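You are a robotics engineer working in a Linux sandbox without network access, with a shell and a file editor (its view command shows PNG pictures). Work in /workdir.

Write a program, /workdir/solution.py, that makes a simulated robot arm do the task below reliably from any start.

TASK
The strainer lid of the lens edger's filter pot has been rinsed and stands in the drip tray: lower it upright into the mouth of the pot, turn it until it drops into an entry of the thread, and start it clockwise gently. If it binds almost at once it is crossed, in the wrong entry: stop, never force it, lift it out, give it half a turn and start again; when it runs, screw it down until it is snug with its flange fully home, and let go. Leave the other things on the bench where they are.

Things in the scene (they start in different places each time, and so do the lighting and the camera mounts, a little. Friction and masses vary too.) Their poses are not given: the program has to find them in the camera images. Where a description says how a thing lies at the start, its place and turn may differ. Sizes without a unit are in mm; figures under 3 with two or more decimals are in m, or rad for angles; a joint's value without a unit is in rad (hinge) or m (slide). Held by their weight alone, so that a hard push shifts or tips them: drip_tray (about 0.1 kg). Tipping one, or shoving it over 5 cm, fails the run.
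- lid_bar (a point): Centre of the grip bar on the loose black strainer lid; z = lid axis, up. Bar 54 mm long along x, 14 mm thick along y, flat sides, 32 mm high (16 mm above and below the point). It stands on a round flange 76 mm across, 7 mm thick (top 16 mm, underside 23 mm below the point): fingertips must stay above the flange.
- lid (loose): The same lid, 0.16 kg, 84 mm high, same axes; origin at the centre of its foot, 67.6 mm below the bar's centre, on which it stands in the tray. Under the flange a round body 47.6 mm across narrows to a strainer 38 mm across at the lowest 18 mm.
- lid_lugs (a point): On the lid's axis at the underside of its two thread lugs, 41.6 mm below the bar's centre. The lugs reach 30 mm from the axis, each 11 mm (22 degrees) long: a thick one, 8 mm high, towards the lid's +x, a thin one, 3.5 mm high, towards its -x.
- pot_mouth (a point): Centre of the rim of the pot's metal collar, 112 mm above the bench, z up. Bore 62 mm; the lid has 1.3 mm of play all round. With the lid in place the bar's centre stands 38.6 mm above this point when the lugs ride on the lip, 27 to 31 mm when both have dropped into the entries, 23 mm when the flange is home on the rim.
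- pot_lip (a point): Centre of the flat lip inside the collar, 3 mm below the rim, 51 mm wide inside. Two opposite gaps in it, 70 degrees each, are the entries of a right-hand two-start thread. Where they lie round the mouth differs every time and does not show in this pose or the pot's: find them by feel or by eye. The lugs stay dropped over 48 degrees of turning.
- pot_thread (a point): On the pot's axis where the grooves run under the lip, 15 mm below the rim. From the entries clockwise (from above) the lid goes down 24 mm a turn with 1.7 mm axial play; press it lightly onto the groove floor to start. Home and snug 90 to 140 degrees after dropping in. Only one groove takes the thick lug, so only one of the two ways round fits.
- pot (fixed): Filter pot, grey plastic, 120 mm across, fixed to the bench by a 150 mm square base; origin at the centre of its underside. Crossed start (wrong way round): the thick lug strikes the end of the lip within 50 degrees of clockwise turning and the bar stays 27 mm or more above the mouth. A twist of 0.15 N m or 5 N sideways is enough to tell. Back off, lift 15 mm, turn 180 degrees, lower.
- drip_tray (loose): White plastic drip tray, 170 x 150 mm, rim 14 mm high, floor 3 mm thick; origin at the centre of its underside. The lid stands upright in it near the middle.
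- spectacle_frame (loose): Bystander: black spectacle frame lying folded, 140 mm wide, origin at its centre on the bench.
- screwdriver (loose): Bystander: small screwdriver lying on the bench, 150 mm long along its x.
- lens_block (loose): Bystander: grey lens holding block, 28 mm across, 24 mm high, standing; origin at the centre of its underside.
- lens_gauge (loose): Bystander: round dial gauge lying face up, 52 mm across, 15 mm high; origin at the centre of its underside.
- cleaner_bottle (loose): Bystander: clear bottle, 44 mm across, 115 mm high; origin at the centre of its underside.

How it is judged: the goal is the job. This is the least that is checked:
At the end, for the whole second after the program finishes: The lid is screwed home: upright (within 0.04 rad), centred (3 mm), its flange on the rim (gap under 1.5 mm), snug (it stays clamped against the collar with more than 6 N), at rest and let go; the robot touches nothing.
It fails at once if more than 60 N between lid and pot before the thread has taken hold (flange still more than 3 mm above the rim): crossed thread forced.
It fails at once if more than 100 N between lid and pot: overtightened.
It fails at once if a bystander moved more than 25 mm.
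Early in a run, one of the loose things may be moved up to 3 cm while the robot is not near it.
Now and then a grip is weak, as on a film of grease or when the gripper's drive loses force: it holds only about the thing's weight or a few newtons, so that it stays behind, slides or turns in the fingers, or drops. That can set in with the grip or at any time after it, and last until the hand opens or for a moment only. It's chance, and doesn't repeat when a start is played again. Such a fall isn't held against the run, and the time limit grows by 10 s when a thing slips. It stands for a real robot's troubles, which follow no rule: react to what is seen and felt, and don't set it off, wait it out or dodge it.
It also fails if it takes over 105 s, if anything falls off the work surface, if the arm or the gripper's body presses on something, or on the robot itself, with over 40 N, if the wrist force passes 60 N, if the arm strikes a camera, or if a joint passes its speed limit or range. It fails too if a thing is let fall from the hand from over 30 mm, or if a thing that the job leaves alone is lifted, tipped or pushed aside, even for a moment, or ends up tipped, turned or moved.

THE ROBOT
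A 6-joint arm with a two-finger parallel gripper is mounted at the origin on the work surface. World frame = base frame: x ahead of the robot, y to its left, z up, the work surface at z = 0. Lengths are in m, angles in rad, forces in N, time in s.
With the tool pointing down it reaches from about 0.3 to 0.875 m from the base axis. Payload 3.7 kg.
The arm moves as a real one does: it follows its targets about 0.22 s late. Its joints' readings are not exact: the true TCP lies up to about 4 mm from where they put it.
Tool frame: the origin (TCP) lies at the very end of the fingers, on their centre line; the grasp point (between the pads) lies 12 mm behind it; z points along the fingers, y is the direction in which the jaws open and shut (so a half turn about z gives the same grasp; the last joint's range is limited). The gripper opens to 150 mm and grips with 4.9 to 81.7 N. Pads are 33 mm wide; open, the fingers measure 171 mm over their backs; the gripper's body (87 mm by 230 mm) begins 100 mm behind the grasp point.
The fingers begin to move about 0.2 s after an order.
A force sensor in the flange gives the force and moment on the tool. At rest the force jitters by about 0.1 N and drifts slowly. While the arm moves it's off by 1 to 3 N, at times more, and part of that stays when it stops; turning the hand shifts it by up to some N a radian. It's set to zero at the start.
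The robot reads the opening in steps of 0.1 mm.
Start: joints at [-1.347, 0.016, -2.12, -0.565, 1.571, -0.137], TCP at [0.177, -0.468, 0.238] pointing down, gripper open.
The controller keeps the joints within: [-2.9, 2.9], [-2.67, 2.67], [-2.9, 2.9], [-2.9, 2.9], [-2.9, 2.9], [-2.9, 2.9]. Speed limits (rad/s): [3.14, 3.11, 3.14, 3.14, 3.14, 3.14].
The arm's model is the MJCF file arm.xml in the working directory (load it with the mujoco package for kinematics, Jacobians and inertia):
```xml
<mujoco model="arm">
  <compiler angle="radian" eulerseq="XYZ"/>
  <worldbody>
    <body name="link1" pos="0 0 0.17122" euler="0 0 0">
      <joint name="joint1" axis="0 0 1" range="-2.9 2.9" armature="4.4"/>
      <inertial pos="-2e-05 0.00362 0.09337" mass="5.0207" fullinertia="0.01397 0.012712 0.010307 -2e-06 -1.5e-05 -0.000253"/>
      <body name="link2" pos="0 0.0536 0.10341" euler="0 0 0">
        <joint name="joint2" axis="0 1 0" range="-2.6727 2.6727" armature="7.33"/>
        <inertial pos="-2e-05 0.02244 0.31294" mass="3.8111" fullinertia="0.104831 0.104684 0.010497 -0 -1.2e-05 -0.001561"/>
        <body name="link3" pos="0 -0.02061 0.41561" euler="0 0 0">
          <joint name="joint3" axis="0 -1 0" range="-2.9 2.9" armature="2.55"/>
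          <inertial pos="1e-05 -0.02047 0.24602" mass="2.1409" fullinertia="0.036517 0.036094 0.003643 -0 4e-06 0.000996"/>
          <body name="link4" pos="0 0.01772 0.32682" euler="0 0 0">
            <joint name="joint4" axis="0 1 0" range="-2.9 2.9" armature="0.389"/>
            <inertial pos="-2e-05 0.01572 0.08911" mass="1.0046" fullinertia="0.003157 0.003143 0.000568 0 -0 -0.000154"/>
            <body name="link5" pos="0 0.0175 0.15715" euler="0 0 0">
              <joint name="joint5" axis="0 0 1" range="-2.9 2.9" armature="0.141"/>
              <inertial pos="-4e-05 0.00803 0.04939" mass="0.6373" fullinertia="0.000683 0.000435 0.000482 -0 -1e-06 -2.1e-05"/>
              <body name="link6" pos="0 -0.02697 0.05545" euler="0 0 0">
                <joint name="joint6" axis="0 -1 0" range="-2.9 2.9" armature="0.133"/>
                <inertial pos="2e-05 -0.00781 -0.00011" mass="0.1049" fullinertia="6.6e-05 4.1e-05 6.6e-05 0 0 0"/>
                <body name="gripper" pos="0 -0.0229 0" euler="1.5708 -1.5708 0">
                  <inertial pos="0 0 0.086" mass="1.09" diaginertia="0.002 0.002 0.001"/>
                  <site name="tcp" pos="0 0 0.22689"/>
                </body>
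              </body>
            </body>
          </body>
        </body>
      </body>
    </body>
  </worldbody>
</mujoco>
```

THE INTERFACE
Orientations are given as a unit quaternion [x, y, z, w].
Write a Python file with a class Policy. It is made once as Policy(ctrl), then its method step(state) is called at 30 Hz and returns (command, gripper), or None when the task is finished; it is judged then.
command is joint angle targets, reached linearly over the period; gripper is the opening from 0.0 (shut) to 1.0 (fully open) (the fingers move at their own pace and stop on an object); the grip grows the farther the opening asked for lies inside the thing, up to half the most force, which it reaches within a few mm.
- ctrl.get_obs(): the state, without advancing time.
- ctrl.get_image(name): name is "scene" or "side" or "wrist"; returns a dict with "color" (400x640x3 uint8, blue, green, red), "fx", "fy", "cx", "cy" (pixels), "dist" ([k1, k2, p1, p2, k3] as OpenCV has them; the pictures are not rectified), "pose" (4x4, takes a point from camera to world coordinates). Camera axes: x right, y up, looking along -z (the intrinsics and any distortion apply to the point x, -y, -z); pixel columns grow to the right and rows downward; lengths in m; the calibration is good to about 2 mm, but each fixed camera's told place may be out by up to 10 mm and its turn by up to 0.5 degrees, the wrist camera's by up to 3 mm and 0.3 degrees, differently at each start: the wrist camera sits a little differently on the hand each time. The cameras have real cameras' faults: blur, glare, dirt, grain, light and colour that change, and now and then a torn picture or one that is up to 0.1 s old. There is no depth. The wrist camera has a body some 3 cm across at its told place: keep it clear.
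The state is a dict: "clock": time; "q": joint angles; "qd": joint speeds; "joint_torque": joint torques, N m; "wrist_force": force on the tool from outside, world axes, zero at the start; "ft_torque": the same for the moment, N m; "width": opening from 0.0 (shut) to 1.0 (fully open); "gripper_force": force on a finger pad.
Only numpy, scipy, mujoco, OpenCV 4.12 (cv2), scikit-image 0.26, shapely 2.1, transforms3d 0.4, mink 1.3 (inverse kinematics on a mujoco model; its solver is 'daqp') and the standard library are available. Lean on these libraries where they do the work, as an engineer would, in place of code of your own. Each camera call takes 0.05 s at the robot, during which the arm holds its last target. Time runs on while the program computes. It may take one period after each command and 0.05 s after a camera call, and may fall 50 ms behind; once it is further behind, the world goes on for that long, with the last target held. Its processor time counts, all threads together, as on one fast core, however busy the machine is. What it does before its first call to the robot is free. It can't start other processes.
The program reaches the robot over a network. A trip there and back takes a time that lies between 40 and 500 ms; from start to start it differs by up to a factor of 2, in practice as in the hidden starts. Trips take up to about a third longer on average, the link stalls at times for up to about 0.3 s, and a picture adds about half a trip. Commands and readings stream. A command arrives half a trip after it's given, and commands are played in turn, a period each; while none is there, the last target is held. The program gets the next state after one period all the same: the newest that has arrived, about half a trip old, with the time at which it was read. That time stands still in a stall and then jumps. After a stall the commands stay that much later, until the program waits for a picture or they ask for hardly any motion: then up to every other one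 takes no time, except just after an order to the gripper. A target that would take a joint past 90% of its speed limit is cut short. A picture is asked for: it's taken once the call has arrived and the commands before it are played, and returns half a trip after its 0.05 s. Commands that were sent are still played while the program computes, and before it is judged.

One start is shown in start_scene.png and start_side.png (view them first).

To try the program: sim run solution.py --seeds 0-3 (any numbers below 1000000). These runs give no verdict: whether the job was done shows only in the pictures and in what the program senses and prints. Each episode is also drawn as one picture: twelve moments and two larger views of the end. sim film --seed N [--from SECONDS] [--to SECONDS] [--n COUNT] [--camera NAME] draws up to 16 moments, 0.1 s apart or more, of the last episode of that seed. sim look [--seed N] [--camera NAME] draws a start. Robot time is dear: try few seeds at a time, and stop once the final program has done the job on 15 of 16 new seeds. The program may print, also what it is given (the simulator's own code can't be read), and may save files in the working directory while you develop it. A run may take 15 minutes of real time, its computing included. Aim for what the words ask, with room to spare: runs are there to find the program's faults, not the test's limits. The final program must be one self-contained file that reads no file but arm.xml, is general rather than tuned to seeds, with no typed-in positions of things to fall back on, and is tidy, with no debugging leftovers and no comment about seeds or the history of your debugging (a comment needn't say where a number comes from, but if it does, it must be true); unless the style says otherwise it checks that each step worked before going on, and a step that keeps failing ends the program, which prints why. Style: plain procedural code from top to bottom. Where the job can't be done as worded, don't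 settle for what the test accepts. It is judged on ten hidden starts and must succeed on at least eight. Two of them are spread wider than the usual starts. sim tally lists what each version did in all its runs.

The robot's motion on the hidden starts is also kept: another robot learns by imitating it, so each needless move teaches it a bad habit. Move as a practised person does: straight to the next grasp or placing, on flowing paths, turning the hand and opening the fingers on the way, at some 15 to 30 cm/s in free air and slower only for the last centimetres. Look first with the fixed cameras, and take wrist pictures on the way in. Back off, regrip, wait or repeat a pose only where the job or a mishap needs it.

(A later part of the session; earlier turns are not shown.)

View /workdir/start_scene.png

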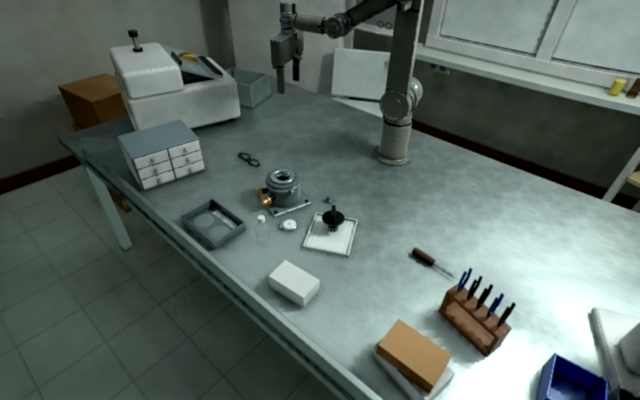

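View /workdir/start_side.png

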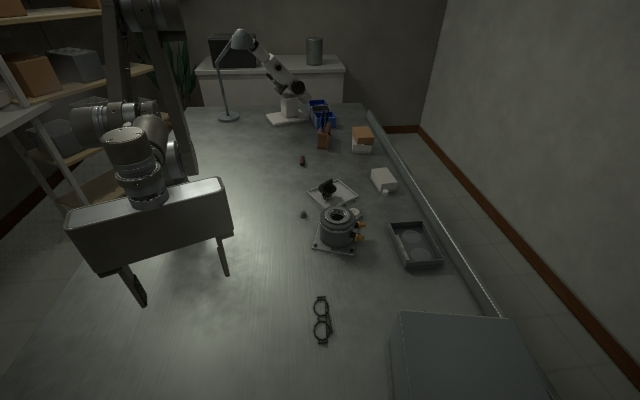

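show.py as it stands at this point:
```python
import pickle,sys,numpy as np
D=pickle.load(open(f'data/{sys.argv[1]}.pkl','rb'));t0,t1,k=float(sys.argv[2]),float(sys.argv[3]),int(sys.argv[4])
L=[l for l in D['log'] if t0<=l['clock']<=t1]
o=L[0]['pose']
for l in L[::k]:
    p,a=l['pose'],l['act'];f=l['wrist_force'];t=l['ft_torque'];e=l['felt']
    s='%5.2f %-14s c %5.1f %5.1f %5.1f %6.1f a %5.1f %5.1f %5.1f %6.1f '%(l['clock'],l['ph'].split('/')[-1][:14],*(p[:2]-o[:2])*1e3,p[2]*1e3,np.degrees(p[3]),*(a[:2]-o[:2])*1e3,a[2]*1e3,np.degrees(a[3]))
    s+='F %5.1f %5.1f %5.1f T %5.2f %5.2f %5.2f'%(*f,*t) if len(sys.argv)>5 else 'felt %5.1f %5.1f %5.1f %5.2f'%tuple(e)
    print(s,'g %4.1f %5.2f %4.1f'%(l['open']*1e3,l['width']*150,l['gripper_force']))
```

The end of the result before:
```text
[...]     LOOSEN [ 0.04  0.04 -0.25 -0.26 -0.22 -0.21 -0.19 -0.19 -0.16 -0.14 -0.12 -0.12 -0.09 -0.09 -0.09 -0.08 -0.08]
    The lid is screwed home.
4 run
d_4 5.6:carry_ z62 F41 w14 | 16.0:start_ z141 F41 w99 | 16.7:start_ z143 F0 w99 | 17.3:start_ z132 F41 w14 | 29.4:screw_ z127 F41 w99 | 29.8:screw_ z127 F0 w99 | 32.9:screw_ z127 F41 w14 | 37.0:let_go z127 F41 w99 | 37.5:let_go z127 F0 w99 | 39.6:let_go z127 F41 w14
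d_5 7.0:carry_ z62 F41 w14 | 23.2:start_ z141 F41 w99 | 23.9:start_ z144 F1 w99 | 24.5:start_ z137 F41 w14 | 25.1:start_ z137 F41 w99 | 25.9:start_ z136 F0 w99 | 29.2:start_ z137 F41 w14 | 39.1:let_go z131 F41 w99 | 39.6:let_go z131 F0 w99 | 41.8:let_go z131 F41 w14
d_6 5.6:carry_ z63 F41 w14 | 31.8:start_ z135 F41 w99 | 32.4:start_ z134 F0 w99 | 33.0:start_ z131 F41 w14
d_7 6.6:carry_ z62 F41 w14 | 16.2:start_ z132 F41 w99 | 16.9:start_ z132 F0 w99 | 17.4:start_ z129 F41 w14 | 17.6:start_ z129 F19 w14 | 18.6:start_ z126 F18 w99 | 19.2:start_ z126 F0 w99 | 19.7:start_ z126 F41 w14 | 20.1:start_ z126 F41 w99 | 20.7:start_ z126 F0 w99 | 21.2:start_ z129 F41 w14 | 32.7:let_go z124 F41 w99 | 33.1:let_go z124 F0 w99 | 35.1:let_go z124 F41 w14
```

```bash
cd /workdir; python show.py d_6 12.9 30 7;  python show.py d_5 18.3 23.2 6; python show.py d_4 18 23.6 6
```

```bash
cd /workdir; cat > tq.py <<'E'
import pickle,sys,numpy as np
for n in sys.argv[1:]:
    L=pickle.load(open(f'data/{n}.pkl','rb'))['log'];T=np.convolve([l['ft_torque'][2] for l in L],np.ones(3)/3,'same')
    i=[k for k,l in enumerate(L) if 'let_go' in l['ph']]
    if not i: continue
    i=i[0];z=T[i+20:i+45].mean();a=T[i-5:i+15].max()-z;b=z-T[i+45:-2].min() if len(T)>i+100 else np.nan
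    print(n,'tighten %.2f loosen %.2f F %.0f mu %.2f'%(a,b,(a-b)/.0076,(a+b)/2/.062/((a-b)/.0076)))
E
python tq.py d_4 d_5 d_7; python show.py d_7 29.5 40 6
```

```text
12.91 lower_until_to c   0.0   0.0 132.2    5.0 a   0.0  -0.0 135.8    5.0 felt   0.3   0.1  -0.2  0.00 g  6.0 13.81 40.8
13.13 lower_until_to c   0.0   0.0 131.5    5.0 a   0.0  -0.0 133.8    5.0 felt   0.3   0.1  -0.3 -0.01 g  6.0 13.81 40.8
13.37 lower_until_to c   0.0   0.0 130.8    5.0 a   0.0  -0.0 132.3    5.0 felt   0.3   0.0   0.1  0.01 g  6.0 13.81 40.8
13.60 thread_runs    c  -0.0   0.0 131.6    4.2 a   0.4   0.1 132.1    5.0 felt  -1.0  -0.4   3.8  0.00 g  6.0 13.81 40.8
13.82 thread_runs    c  -0.0   0.0 131.4    1.6 a   0.8   0.3 132.1    5.0 felt  -2.3  -0.6   8.5 -0.01 g  6.0 13.81 40.8
14.06 thread_runs    c  -0.1   0.0 131.4   -0.1 a   0.9   0.3 132.1    4.1 felt  -0.1  -0.3   5.8  0.03 g  6.0 13.81 40.8
14.28 thread_runs    c  -0.1   0.0 131.3   -1.0 a   0.7   0.2 131.9    2.0 felt   0.4  -0.1   7.0  0.02 g  6.0 13.81 40.8
14.53 thread_runs    c  -0.1   0.0 131.2   -1.7 a   0.6   0.1 131.8    0.1 felt   0.4  -0.0   6.8  0.02 g  6.0 13.81 40.8
14.59 thread_runs    c  -0.1   0.0 131.2   -2.1 a   0.5   0.1 131.8   -0.2 felt   0.1   0.0   7.1 -0.01 g  6.0 13.81 40.8
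15.01 thread_runs    c  -0.1   0.0 131.2   -2.7 a   0.4   0.2 131.7   -1.5 felt   0.7   0.2   7.2  0.03 g  6.0 13.81 40.8
15.24 thread_runs    c  -0.1   0.0 131.2   -3.4 a   0.3   0.2 131.7   -2.0 felt   0.8   0.4   7.1  0.04 g  6.0 13.81 40.8
15.47 thread_runs    c  -0.0   0.0 131.1   -4.1 a   0.3   0.3 131.6   -2.6 felt   1.2   1.0   6.7  0.05 g  6.0 13.81 40.8
15.71 thread_runs    c  -0.0   0.0 131.1   -4.8 a   0.2   0.4 131.6   -3.2 felt   1.7   2.0   6.8  0.07 g  6.0 13.81 40.8
15.94 thread_runs    c   0.0   0.1 131.0   -5.5 a   0.1   0.5 131.6   -3.9 felt   2.8   3.5   5.4  0.14 g  6.0 13.81 40.8
16.17 glide_in_mouth c   0.1   0.2 133.7   -1.3 a   0.1   0.7 131.6   -4.6 felt   3.9   5.1   5.0  0.20 g  6.0 13.81 40.8
16.39 glide_in_mouth c   0.3   0.4 143.3    1.3 a   0.0   0.7 131.5   -4.5 felt   3.0   3.2   7.7  0.09 g  6.0 13.81 40.8
16.64 glide_in_mouth c   0.3   0.4 146.0    2.0 a  -0.5  -0.1 131.7   -1.8 felt   6.3   1.9   2.7  0.02 g  6.0 13.81 40.8
16.85 hold           c   0.3   0.4 146.0    2.0 a  -0.6  -0.4 137.3    0.3 felt  10.3   1.9  -2.2 -0.01 g  6.0 13.81 40.8
17.44 glide_in_mouth c   0.3   0.4 146.0    5.8 a  -0.9  -0.4 143.2    1.9 felt   9.6   2.5  -2.6 -0.03 g  6.0 13.81 40.8
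17.64 glide_in_mouth c   0.6   0.5 146.0   27.6 a  -0.9  -0.3 143.3    2.2 felt   8.9   3.2  -2.4 -0.08 g  6.0 13.81 40.8
17.89 glide_in_mouth c   0.8   0.6 146.0   53.3 a  -0.8   0.2 143.6   12.1 felt   6.6   3.8  -0.1 -0.06 g  6.0 13.81 40.8
18.14 glide_in_mouth c   1.0   0.7 146.0   79.0 a  -1.2   0.4 143.4   34.7 felt   3.4   3.4  -0.2 -0.09 g  6.0 13.81 40.8
18.36 glide_in_mouth c   1.0   0.8 146.0  104.6 a  -1.4   0.5 143.3   57.8 felt   2.0   3.2  -0.2 -0.14 g  6.0 13.81 40.8
18.60 glide_in_mouth c   1.1   0.8 146.0  130.3 a  -1.2   0.1 143.4   84.2 felt   0.6   0.6   1.4 -0.16 g  6.0 13.81 40.8
18.82 glide_in_mouth c   1.1   0.8 146.0  156.0 a  -1.3   0.1 143.5  109.0 felt   0.5  -0.1   2.1 -0.15 g  6.0 13.81 40.8
19.07 glide_in_mouth c   1.1   0.8 146.0  177.8 a  -1.3   0.0 143.5  135.6 felt   0.5  -0.1   1.7 -0.11 g  6.0 13.81 40.8
19.28 half_turn      c   1.1   0.8 146.0  181.5 a  -1.4  -0.0 143.5  159.1 felt   0.5   0.2   0.9 -0.09 g  6.0 13.81 40.8
19.52 half_turn      c   1.1   0.8 146.0  181.5 a  -1.5  -0.2 143.3  176.9 felt   0.4  -0.4   0.0 -0.04 g  6.0 13.81 40.8
19.75 lower_until_to c   1.1   0.8 145.1  181.5 a  -1.3  -0.1 143.4  180.8 felt   0.6  -0.4   0.7  0.01 g  6.0 13.81 40.8
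20.01 lower_until_to c   1.1   0.8 143.0  181.5 a   0.2   0.6 144.8  181.4 felt   0.5  -0.3   0.3  0.01 g  6.0 13.81 40.8
20.15 lower_until_to c   1.1   0.8 140.9  181.5 a   0.9   0.9 145.1  181.5 felt  -0.6  -0.3   0.5  0.03 g  6.0 13.81 40.8
20.47 hold           c   1.1   0.8 143.9  181.5 a   1.4   1.2 144.3  181.5 felt -11.3  -3.6  14.4 -0.04 g  6.0 13.81 40.8
20.98 feel_for_entry c   0.9   0.8 144.1  178.8 a   1.5   1.2 144.2  181.5 felt -10.4  -3.6  14.3 -0.04 g  6.0 13.81 40.8
21.23 feel_for_entry c   0.6   0.7 144.3  174.2 a   1.4   1.3 144.2  181.0 felt  -8.8  -2.2  11.8  0.08 g  6.0 13.81 40.8
21.45 feel_for_entry c   0.3   0.6 144.5  169.5 a   1.1   1.4 144.2  177.6 felt  -7.8  -0.8   8.7  0.13 g  6.0 13.81 40.8
21.69 feel_for_entry c   0.2   0.6 144.2  166.2 a   0.7   1.2 143.7  172.9 felt  -2.5  -0.8   1.4  0.01 g  6.0 13.81 40.8
21.93 feel_for_entry c   0.1   0.6 143.1  166.2 a   0.6   1.1 143.6  168.3 felt  -0.7  -0.6   0.5  0.02 g  6.0 13.81 40.8
22.16 feel_for_entry c   0.1   0.6 142.1  166.2 a   0.3   0.8 143.6  166.5 felt   0.5  -0.6   1.4  0.01 g  6.0 13.81 40.8
22.37 feel_for_entry c   0.1   0.6 141.6  163.5 a   0.3   0.7 143.5  166.2 felt  -0.4  -0.8   2.8  0.02 g  6.0 13.81 40.8
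22.62 feel_for_entry c   0.1   0.6 141.6  158.8 a   0.7   0.9 143.3  165.7 felt  -2.4  -1.2   5.9  0.06 g  6.0 13.81 40.8
22.85 feel_for_entry c   0.0   0.6 141.7  154.2 a   0.8   1.0 143.2  162.3 felt  -4.1  -0.8   8.6  0.09 g  6.0 13.81 40.8
23.08 feel_for_entry c  -0.1   0.6 141.7  149.5 a   0.7   1.0 143.2  157.8 felt  -4.3  -1.1   9.9  0.04 g  6.0 13.81 40.8
23.28 feel_for_entry c  -0.2   0.6 141.8  144.8 a   0.7   1.0 143.2  153.9 felt  -4.3  -1.8   9.8  0.04 g  6.0 13.81 40.8
23.54 feel_for_entry c  -0.3   0.6 141.9  140.2 a   0.8   1.0 143.2  148.7 felt  -3.1  -1.6   9.1  0.02 g  6.0 13.81 40.8
23.79 feel_for_entry c  -0.4   0.5 142.0  135.5 a   0.8   0.9 143.2  143.7 felt  -2.3  -1.7   9.5  0.01 g  6.0 13.81 40.8
24.01 feel_for_entry c  -0.4   0.5 142.1  130.8 a   0.8   0.9 143.2  139.4 felt  -2.5  -1.9  10.1 -0.00 g  6.0 13.81 40.8
24.24 feel_for_entry c  -0.5   0.5 142.2  126.2 a   0.8   0.9 143.2  134.7 felt  -2.7  -1.6  10.2 -0.01 g  6.0 13.81 40.8
24.46 feel_for_entry c  -0.5   0.4 142.3  121.5 a   0.8   0.9 143.1  130.4 felt  -2.5  -1.3  10.2 -0.03 g  6.0 13.81 40.8
24.72 feel_for_entry c  -0.6   0.4 142.4  116.8 a   0.7   0.9 143.2  125.2 felt  -2.6  -1.1   9.8 -0.03 g  6.0 13.81 40.8
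24.93 feel_for_entry c  -0.7   0.4 142.5  112.2 a   0.6   0.9 143.2  120.9 felt  -2.3  -0.8   9.2 -0.03 g  6.0 13.81 40.8
25.19 feel_for_entry c  -0.7   0.4 142.5  107.5 a   0.5   0.9 143.2  115.7 felt  -2.1  -0.4   9.0 -0.03 g  6.0 13.81 40.8
25.43 feel_for_entry c  -0.8   0.4 142.6  102.8 a   0.4   0.8 143.2  111.0 felt  -1.9  -0.2   8.1 -0.03 g  6.0 13.81 40.8
25.65 feel_for_entry c  -0.8   0.4 142.6   98.2 a   0.4   0.8 143.2  106.5 felt  -1.8  -0.1   6.6 -0.04 g  6.0 13.81 40.8
25.88 feel_for_entry c  -0.8   0.4 142.6   93.5 a   0.3   0.8 143.2  101.9 felt  -1.6  -0.0   7.1 -0.04 g  6.0 13.81 40.8
26.12 feel_for_entry c  -0.8   0.4 142.6   88.8 a   0.3   0.8 143.2   97.0 felt  -1.4   0.1   6.4 -0.06 g  6.0 13.81 40.8
26.34 feel_for_entry c  -0.9   0.4 142.6   84.2 a   0.3   0.8 143.2   93.2 felt  -1.1   0.1   6.3 -0.05 g  6.0 13.81 40.8
26.57 feel_for_entry c  -0.9   0.4 142.6   79.5 a   0.2   0.8 143.2   89.1 felt  -0.9   0.1   6.5 -0.05 g  6.0 13.81 40.8
26.82 feel_for_entry c  -0.9   0.4 142.6   74.8 a   0.3   0.8 143.2   84.0 felt  -0.7   0.1   7.0 -0.04 g  6.0 13.81 40.8
27.05 feel_for_entry c  -0.9   0.4 142.6   70.2 a   0.3   0.8 143.2   79.5 felt  -0.5  -0.0   6.6 -0.05 g  6.0 13.81 40.8
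27.27 feel_for_entry c  -0.9   0.4 142.6   65.5 a   0.3   0.8 143.1   75.0 felt  -0.3   0.0   6.9 -0.03 g  6.0 13.81 40.8
27.52 feel_for_entry c  -0.9   0.4 142.6   60.8 a   0.3   0.8 143.1   70.0 felt  -0.1  -0.1   6.2 -0.01 g  6.0 13.81 40.8
27.75 feel_for_entry c  -0.9   0.4 142.6   56.2 a   0.3   0.8 143.2   65.5 felt  -0.1  -0.2   6.1 -0.04 g  6.0 13.81 40.8
27.97 feel_for_entry c  -0.9   0.4 142.6   51.5 a   0.2   0.8 143.0   61.2 felt   0.1  -0.0   5.0 -0.05 g  6.0 13.81 40.8
28.23 feel_for_entry c  -0.9   0.4 142.6   46.8 a  -0.1   0.7 142.7   56.0 felt  -0.1   0.2   3.5 -0.05 g  6.0 13.81 40.8
28.46 feel_for_entry c  -0.9   0.4 142.2   44.2 a  -0.3   0.6 142.5   51.3 felt  -0.1   0.3   1.6 -0.06 g  6.0 13.81 40.8
28.68 feel_for_entry c  -0.9   0.4 141.1   44.2 a  -0.5   0.5 142.4   47.0 felt  -0.1   0.0  -0.1 -0.03 g  6.0 13.81 40.8
28.91 feel_for_entry c  -0.9   0.4 140.1   44.2 a  -0.7   0.4 142.2   44.6 felt  -0.0   0.2   1.0 -0.06 g  6.0 13.81 40.8
29.14 feel_for_entry c  -0.9   0.4 139.5   42.2 a  -0.7   0.4 142.0   44.2 felt  -0.7  -0.3   4.1 -0.04 g  6.0 13.81 40.8
29.37 hold           c  -0.9   0.4 141.3   40.8 a   0.0   0.6 141.7   44.1 felt  -1.9  -1.2   9.0 -0.08 g  6.0 13.81 40.8
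29.89 feel_for_entry c  -0.7   0.5 141.0   42.2 a  -0.8   0.1 140.3   40.9 felt   4.5  -0.2   0.9 -0.06 g  6.0 13.81 40.8
18.30 thread_runs    c   0.0   0.0 130.7  -13.2 a   0.2   0.1 131.2  -11.7 felt   0.8   0.6   7.1  0.08 g  6.0 13.81 40.8
18.52 glide_in_mouth c   0.0   0.0 130.7  -10.4 a   0.3   0.2 131.1  -12.4 felt   1.6   0.8   7.2  0.15 g  6.0 13.81 40.8
18.72 glide_in_mouth c   0.1   0.0 133.3   -9.7 a   0.3   0.3 131.1  -12.9 felt   2.2   0.9   7.4  0.29 g  6.0 13.81 40.8
18.92 glide_in_mouth c   0.1   0.0 141.9   -7.4 a   0.4   0.3 131.1  -12.4 felt   3.7  -0.2   7.1 -0.06 g  6.0 13.81 40.8
19.07 glide_in_mouth c   0.2   0.0 145.9   -6.4 a   0.4   0.3 131.2  -10.9 felt   2.0   0.3   9.1 -0.10 g  6.0 13.81 40.8
19.32 hold           c   0.2  -0.0 146.0   -6.4 a  -0.3   0.1 136.4   -8.4 felt   8.2  -5.6  -2.5 -0.01 g  6.0 13.81 40.8
19.51 glide_in_mouth c   0.4  -0.1 146.0   -6.4 a  -0.3   0.2 141.9   -7.0 felt   6.4  -4.0  -1.5  0.01 g  6.0 13.81 40.8
20.00 glide_in_mouth c   0.6  -0.1 146.0  -12.2 a  -0.4   0.3 143.6   -6.4 felt   6.6  -3.4  -0.7 -0.02 g  6.0 13.81 40.8
20.22 glide_in_mouth c   0.8  -0.2 146.0  -32.0 a  -0.4   0.2 143.7   -6.7 felt   5.8  -3.8  -0.7  0.02 g  6.0 13.81 40.9
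20.41 glide_in_mouth c   0.9  -0.3 146.0  -54.0 a  -0.2   0.1 143.9  -12.1 felt   5.0  -3.7  -0.6  0.04 g  6.0 13.81 40.8
20.59 glide_in_mouth c   1.0  -0.4 146.0  -76.0 a  -0.2   0.1 143.9  -26.9 felt   4.5  -3.1  -0.1 -0.01 g  6.0 13.81 40.8
20.82 glide_in_mouth c   1.1  -0.5 146.0  -98.0 a  -0.6  -0.5 143.9  -50.4 felt   2.6  -4.4  -1.9 -0.07 g  6.0 13.81 40.8
21.02 glide_in_mouth c   1.1  -0.6 146.0 -120.0 a  -0.8  -0.4 143.7  -72.2 felt   0.8  -3.1   1.4 -0.08 g  6.0 13.81 40.8
21.21 glide_in_mouth c   1.1  -0.7 146.0 -142.0 a  -0.8  -0.3 143.6  -93.3 felt   0.7  -2.7   1.2 -0.11 g  6.0 13.81 40.8
21.42 glide_in_mouth c   1.2  -0.7 146.0 -163.9 a  -0.8   0.0 143.5 -116.2 felt   1.0  -0.8   0.8 -0.11 g  6.0 13.81 40.8
21.62 glide_in_mouth c   1.2  -0.7 146.0 -178.5 a  -0.8   0.1 143.4 -138.2 felt   1.0  -0.4   0.7 -0.12 g  6.0 13.81 40.8
21.82 half_turn      c   1.2  -0.7 146.0 -180.0 a  -0.8   0.2 143.4 -159.7 felt   1.0   0.0   0.7 -0.07 g  6.0 13.81 40.8
22.01 half_turn      c   1.2  -0.7 146.0 -180.0 a  -0.8   0.2 143.4 -174.2 felt   1.0  -0.1  -0.4 -0.06 g  6.0 13.81 40.8
22.21 lower_until_to c   1.2  -0.7 145.7 -180.0 a  -0.8   0.2 143.4 -179.0 felt   0.9   0.0   0.0  0.00 g  6.0 13.81 40.8
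22.42 lower_until_to c   1.2  -0.7 143.9 -180.0 a   0.1  -0.3 144.3 -179.9 felt   1.1  -0.2   0.7  0.03 g  6.0 13.81 40.8
22.59 lower_until_to c   1.2  -0.7 142.1 -180.0 a   0.5  -0.5 144.6 -180.0 felt   0.8  -0.1   0.2 -0.00 g  6.0 13.81 40.8
22.82 lower_until_to c   1.2  -0.7 140.3 -180.0 a   1.7  -1.2 145.5 -180.0 felt   0.6   0.1   0.5  0.03 g  6.0 13.81 40.8
22.99 hold           c   1.2  -0.7 144.1 -180.0 a   1.5  -1.3 143.9 -180.0 felt  -2.7   0.3   4.1  0.03 g  6.0 13.81 40.8
18.00 hold           c   0.0   0.0 146.0   99.4 a  -0.4  -0.2 136.8   99.5 felt   3.3  -0.5  -2.7 -0.00 g  6.0 13.81 40.8
18.18 hold           c   0.0   0.0 146.0   99.4 a  -0.4   0.0 143.4   99.5 felt   0.5  -0.3  -1.5 -0.00 g  6.0 13.81 40.8
18.73 glide_in_mouth c  -0.2   1.3 146.0   97.2 a  -0.3   1.5 145.8   99.5 felt   0.1   0.0  -2.4 -0.00 g  6.0 13.81 40.8
18.90 glide_in_mouth c  -0.2   1.3 146.0   81.1 a  -0.3   1.5 145.9   99.4 felt   0.1  -0.0  -2.0 -0.00 g  6.0 13.81 40.8
19.12 glide_in_mouth c  -0.2   1.3 146.0   59.1 a  -0.2   1.4 146.0   96.3 felt   0.1   0.0  -3.0  0.01 g  6.0 13.81 40.8
19.31 glide_in_mouth c  -0.2   1.3 146.0   37.1 a   0.1   1.4 146.4   84.3 felt   0.2   0.0  -2.1  0.01 g  6.0 13.81 40.8
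19.52 glide_in_mouth c  -0.2   1.3 146.0   15.1 a   0.3   1.3 146.6   63.1 felt   0.2  -0.1  -2.2  0.01 g  6.0 13.81 40.8
19.73 glide_in_mouth c  -0.2   1.3 146.0   -6.9 a   0.3   0.9 146.5   41.7 felt   0.1  -0.3  -2.5  0.00 g  6.0 13.81 40.8
19.93 glide_in_mouth c  -0.2   1.3 146.0  -28.9 a   0.3   0.6 146.4   19.8 felt   0.1  -0.2  -1.7 -0.01 g  6.0 13.81 40.8
20.12 glide_in_mouth c  -0.2   1.3 146.0  -50.9 a   0.3   0.6 146.4   -1.3 felt  -0.0  -0.3  -1.9 -0.03 g  6.0 13.81 40.8
20.32 glide_in_mouth c  -0.2   1.3 146.0  -71.7 a   0.0   0.5 146.4  -24.2 felt  -0.1  -0.4  -1.6 -0.05 g  6.0 13.81 40.8
20.52 glide_in_mouth c  -0.2   1.3 146.0  -79.9 a  -0.0   0.5 146.7  -45.2 felt  -0.3  -0.4  -1.4 -0.06 g  6.0 13.81 40.8
20.73 half_turn      c  -0.2   1.3 146.0  -80.0 a   0.3   0.6 147.6  -66.5 felt  -0.4  -0.3  -1.5 -0.08 g  6.0 13.81 40.8
20.93 half_turn      c  -0.2   1.3 146.0  -80.0 a   0.4   0.6 147.8  -77.1 felt  -0.4  -0.3  -2.3 -0.08 g  6.0 13.81 40.8
21.10 lower_until_to c  -0.2   1.3 144.8  -80.0 a   0.2   0.7 147.4  -79.4 felt  -0.5  -0.2   0.2  0.02 g  6.0 13.81 40.8
21.32 lower_until_to c  -0.2   1.3 143.0  -80.0 a  -0.1   1.1 146.4  -79.9 felt  -0.4  -0.3   0.4  0.02 g  6.0 13.81 40.8
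21.51 lower_until_to c  -0.2   1.3 141.2  -80.0 a  -0.3   1.3 145.2  -80.0 felt  -0.5  -0.3   0.2  0.01 g  6.0 13.81 40.8
21.73 lower_until_to c  -0.2   1.3 139.4  -80.0 a   0.4   1.1 144.1  -80.0 felt  -0.1  -1.5   2.1 -0.01 g  6.0 13.81 40.8
21.92 lower_until_to c  -0.2   1.2 137.6  -80.0 a  -0.1   0.8 141.7  -80.0 felt   0.8  -3.9   1.4 -0.00 g  6.0 13.81 40.8
22.12 lower_until_to c  -0.2   1.1 135.8  -80.0 a   0.0   0.8 140.0  -80.0 felt   1.1  -4.5   1.2 -0.01 g  6.0 13.81 40.8
22.32 lower_until_to c  -0.2   1.0 134.0  -80.0 a   0.0   0.8 138.3  -80.0 felt   1.5  -5.5   1.6 -0.02 g  6.0 13.81 40.8
22.52 lower_until_to c  -0.2   0.9 132.4  -80.0 a   0.1   0.8 136.6  -80.0 felt   1.6  -5.8   1.6 -0.01 g  6.0 13.81 40.8
22.73 lower_until_to c  -0.1   0.7 131.8  -80.0 a   0.0   0.8 134.7  -80.0 felt   1.7  -5.8   1.2 -0.01 g  6.0 13.81 40.8
22.93 lower_until_to c  -0.1   0.6 131.2  -80.0 a  -0.0   0.7 133.0  -80.0 felt   1.6  -5.3   1.2 -0.02 g  6.0 13.81 40.8
23.12 lower_until_to c  -0.1   0.4 130.6  -80.0 a  -0.0   0.7 132.1  -80.0 felt   1.3  -5.1   1.6 -0.01 g  6.0 13.81 40.8
23.32 thread_runs    c  -0.1   0.3 131.3  -81.6 a   0.1   0.7 131.9  -80.0 felt  -0.2  -5.2   4.6  0.04 g  6.0 13.81 40.8
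23.52 thread_runs    c  -0.1   0.2 131.2  -83.7 a   0.5   0.8 131.7  -80.0 felt  -0.4  -4.7   7.0  0.02 g  6.0 13.81 40.8
```

```text
d_4 tighten 0.62 loosen 0.25 F 49 mu 0.15
d_5 tighten 0.69 loosen 0.27 F 56 mu 0.14
d_7 tighten 0.53 loosen 0.29 F 31 mu 0.22
29.52 tighten        c   0.0   0.0 124.3 -109.8 a  -0.5  -0.3 123.8 -107.7 felt  -2.8  -1.4   8.3  0.06 g  6.0 13.81 40.9
29.72 tighten        c  -0.1  -0.0 124.4 -110.7 a  -0.5  -0.3 123.8 -108.6 felt  -2.8  -1.2   8.1  0.04 g  6.0 13.81 40.9
29.93 tighten        c  -0.1  -0.0 124.5 -111.6 a  -0.5  -0.2 123.8 -109.5 felt  -2.3  -1.2   7.4  0.05 g  6.0 13.81 40.9
30.12 tighten        c  -0.2  -0.1 124.6 -112.5 a  -0.5  -0.2 123.7 -110.4 felt  -1.4  -1.5   6.7  0.09 g  6.0 13.81 40.9
30.32 tighten        c  -0.2  -0.1 124.6 -113.3 a  -0.6  -0.2 123.7 -111.2 felt  -0.4  -1.9   5.5  0.14 g  6.0 13.81 40.9
30.52 tighten        c  -0.2  -0.1 124.6 -114.0 a  -0.6  -0.1 123.7 -112.2 felt   0.2  -3.3   4.2  0.18 g  6.0 13.81 40.9
30.73 tighten        c  -0.2  -0.2 124.6 -114.7 a  -0.6  -0.1 123.7 -113.0 felt   0.7  -3.5   2.9  0.22 g  6.0 13.81 40.9
30.93 tighten        c  -0.1  -0.3 124.6 -115.2 a  -0.6  -0.1 123.7 -113.8 felt   1.4  -3.9   1.0  0.27 g  6.0 13.81 40.9
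31.12 tighten        c  -0.1  -0.4 124.6 -115.6 a  -0.6  -0.1 123.7 -114.4 felt   1.9  -4.2  -0.1  0.31 g  6.0 13.81 40.9
31.29 tighten        c  -0.1  -0.5 124.6 -115.9 a  -0.6  -0.1 123.7 -114.9 felt   2.4  -4.5  -1.0  0.34 g  6.0 13.81 40.9
31.51 tighten        c  -0.0  -0.6 124.6 -116.1 a  -0.6  -0.0 123.7 -115.4 felt   2.8  -4.7  -2.2  0.36 g  6.0 13.81 40.9
31.71 tighten        c   0.1  -0.8 124.6 -116.4 a  -0.6  -0.0 123.7 -115.7 felt   3.0  -4.5  -2.4  0.39 g  6.0 13.81 40.9
31.93 tighten        c   0.1  -0.9 124.6 -116.6 a  -0.7  -0.0 123.7 -116.0 felt   3.1  -4.4  -3.6  0.37 g  6.0 13.81 40.9
32.11 tighten        c   0.2  -1.0 124.5 -116.9 a  -0.7  -0.1 123.7 -116.2 felt   3.4  -4.5  -3.8  0.42 g  6.0 13.81 40.9
32.33 tighten        c   0.3  -1.1 124.5 -117.1 a  -0.7  -0.1 123.6 -116.4 felt   2.4  -3.7  -2.8  0.40 g  6.0 13.81 40.9
32.52 tighten        c   0.3  -1.2 124.4 -117.3 a  -0.6  -0.1 123.6 -116.7 felt   1.1  -2.9  -2.0  0.44 g  6.0 13.81 40.9
32.73 open_fingers   c   0.3  -1.2 124.4 -116.8 a  -0.6  -0.1 123.6 -116.9 felt  -0.4  -1.9  -0.3  0.48 g 28.0 13.81 40.9
32.91 open_fingers   c   0.3  -1.2 124.4 -116.8 a  -0.5  -0.1 123.6 -117.2 felt  -3.5   0.6   1.2  0.51 g 28.0 13.81 41.0
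33.12 open_fingers   c   0.3  -1.2 124.4 -116.8 a  -0.1  -0.2 123.9 -117.1 felt   0.1  -0.3  -0.1 -0.03 g 28.0 17.70  0.0
33.33 hold           c   0.3  -1.2 124.4 -116.8 a   0.5  -0.7 124.4 -116.9 felt   0.1  -0.3   0.6 -0.03 g 28.0 27.85  0.0
33.44 hold           c   0.3  -1.2 124.4 -116.8 a   0.5  -1.0 124.5 -116.9 felt   0.2  -0.3   0.3 -0.04 g 28.0 27.97  0.0
33.72 hold           c   0.3  -1.2 124.4 -116.8 a   0.4  -1.2 124.5 -116.8 felt   0.1  -0.3   0.1 -0.03 g 28.0 27.97  0.0
33.92 hold           c   0.3  -1.2 124.4 -116.8 a   0.4  -1.2 124.6 -116.8 felt   0.1  -0.3   0.2 -0.03 g 28.0 27.97  0.0
34.09 hold           c   0.3  -1.2 124.4 -116.8 a   0.4  -1.3 124.6 -116.8 felt   0.1  -0.4   0.1 -0.02 g 28.0 27.97  0.0
34.32 hold           c   0.3  -1.2 124.4 -116.8 a   0.4  -1.3 124.6 -116.8 felt   0.1  -0.3   0.4 -0.04 g 28.0 27.97  0.0
34.52 hold           c   0.3  -1.2 124.4 -116.8 a   0.4  -1.3 124.6 -116.8 felt   0.1  -0.3   0.3 -0.03 g 28.0 27.97  0.0
34.73 close_fingers  c   0.3  -1.2 124.4 -116.8 a   0.4  -1.3 124.5 -116.8 felt   0.1  -0.3   0.3 -0.03 g  6.0 27.97  0.0
34.92 close_fingers  c   0.3  -1.2 124.4 -116.8 a   0.3  -1.2 124.5 -116.8 felt   0.1  -0.3   0.2 -0.04 g  6.0 27.97  0.0
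35.12 let_go         c   0.3  -1.2 124.4 -116.8 a   0.0  -1.3 124.4 -116.8 felt   0.0   0.0   0.0  0.00 g  6.0 13.92 40.8
35.31 let_go         c   0.2  -1.1 124.4 -116.4 a   0.1  -1.3 124.4 -116.8 felt  -3.5   2.1   6.5  0.05 g  6.0 13.92 40.8
35.52 let_go         c   0.1  -1.1 124.4 -116.0 a   0.1  -1.3 124.4 -116.7 felt  -3.5   2.2   6.6 -0.17 g  6.0 13.92 40.8
35.73 let_go         c   0.1  -1.1 124.4 -115.6 a   0.1  -1.4 124.4 -116.3 felt  -0.7   0.9   2.4 -0.26 g  6.0 13.92 40.8
35.92 let_go         c   0.1  -1.1 124.4 -115.2 a   0.2  -1.4 124.4 -115.9 felt   0.9  -0.7  -0.4 -0.23 g  6.0 13.92 40.8
36.12 let_go         c   0.1  -1.1 124.4 -114.8 a   0.2  -1.4 124.4 -115.5 felt   1.6  -1.7  -1.0 -0.22 g  6.0 13.92 40.8
36.33 let_go         c   0.2  -1.1 124.4 -114.4 a   0.2  -1.4 124.5 -115.1 felt   1.8  -2.3   0.0 -0.18 g  6.0 13.81 40.8
36.52 let_go         c   0.2  -1.2 124.4 -114.0 a   0.3  -1.4 124.5 -114.7 felt   1.9  -2.7   0.6 -0.18 g  6.0 13.81 40.8
36.72 let_go         c   0.2  -1.3 124.4 -113.6 a   0.3  -1.4 124.5 -114.3 felt   1.7  -2.9   1.0 -0.16 g  6.0 13.81 40.8
36.92 let_go         c   0.3  -1.3 124.4 -113.2 a   0.3  -1.4 124.5 -113.9 felt   1.5  -3.0   1.5 -0.15 g  6.0 13.81 40.8
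37.12 let_go         c   0.3  -1.4 124.4 -112.8 a   0.3  -1.4 124.5 -113.5 felt   1.7  -3.1   1.0 -0.13 g  6.0 13.81 40.7
37.33 let_go         c   0.3  -1.5 124.4 -112.4 a   0.3  -1.4 124.5 -113.1 felt   1.4  -3.0   1.0 -0.11 g  6.0 13.81 40.7
37.52 let_go         c   0.3  -1.5 124.4 -112.0 a   0.4  -1.4 124.5 -112.7 felt   1.4  -2.9   1.8 -0.10 g  6.0 13.81 40.7
37.73 let_go         c   0.3  -1.6 124.4 -111.6 a   0.3  -1.3 124.5 -112.3 felt   1.3  -2.4   3.1 -0.09 g  6.0 13.81 40.7
37.91 let_go         c   0.4  -1.6 124.4 -111.2 a   0.3  -1.4 124.5 -111.9 felt   1.0  -2.1   3.6 -0.08 g  6.0 13.81 40.7
38.10 let_go         c   0.4  -1.7 124.4 -110.8 a   0.3  -1.3 124.5 -111.5 felt   1.3  -2.1   3.3 -0.07 g  6.0 13.81 40.7
38.32 let_go         c   0.4  -1.7 124.4 -110.4 a   0.3  -1.3 124.5 -111.1 felt   1.0  -1.8   4.3 -0.08 g  6.0 13.81 40.7
```

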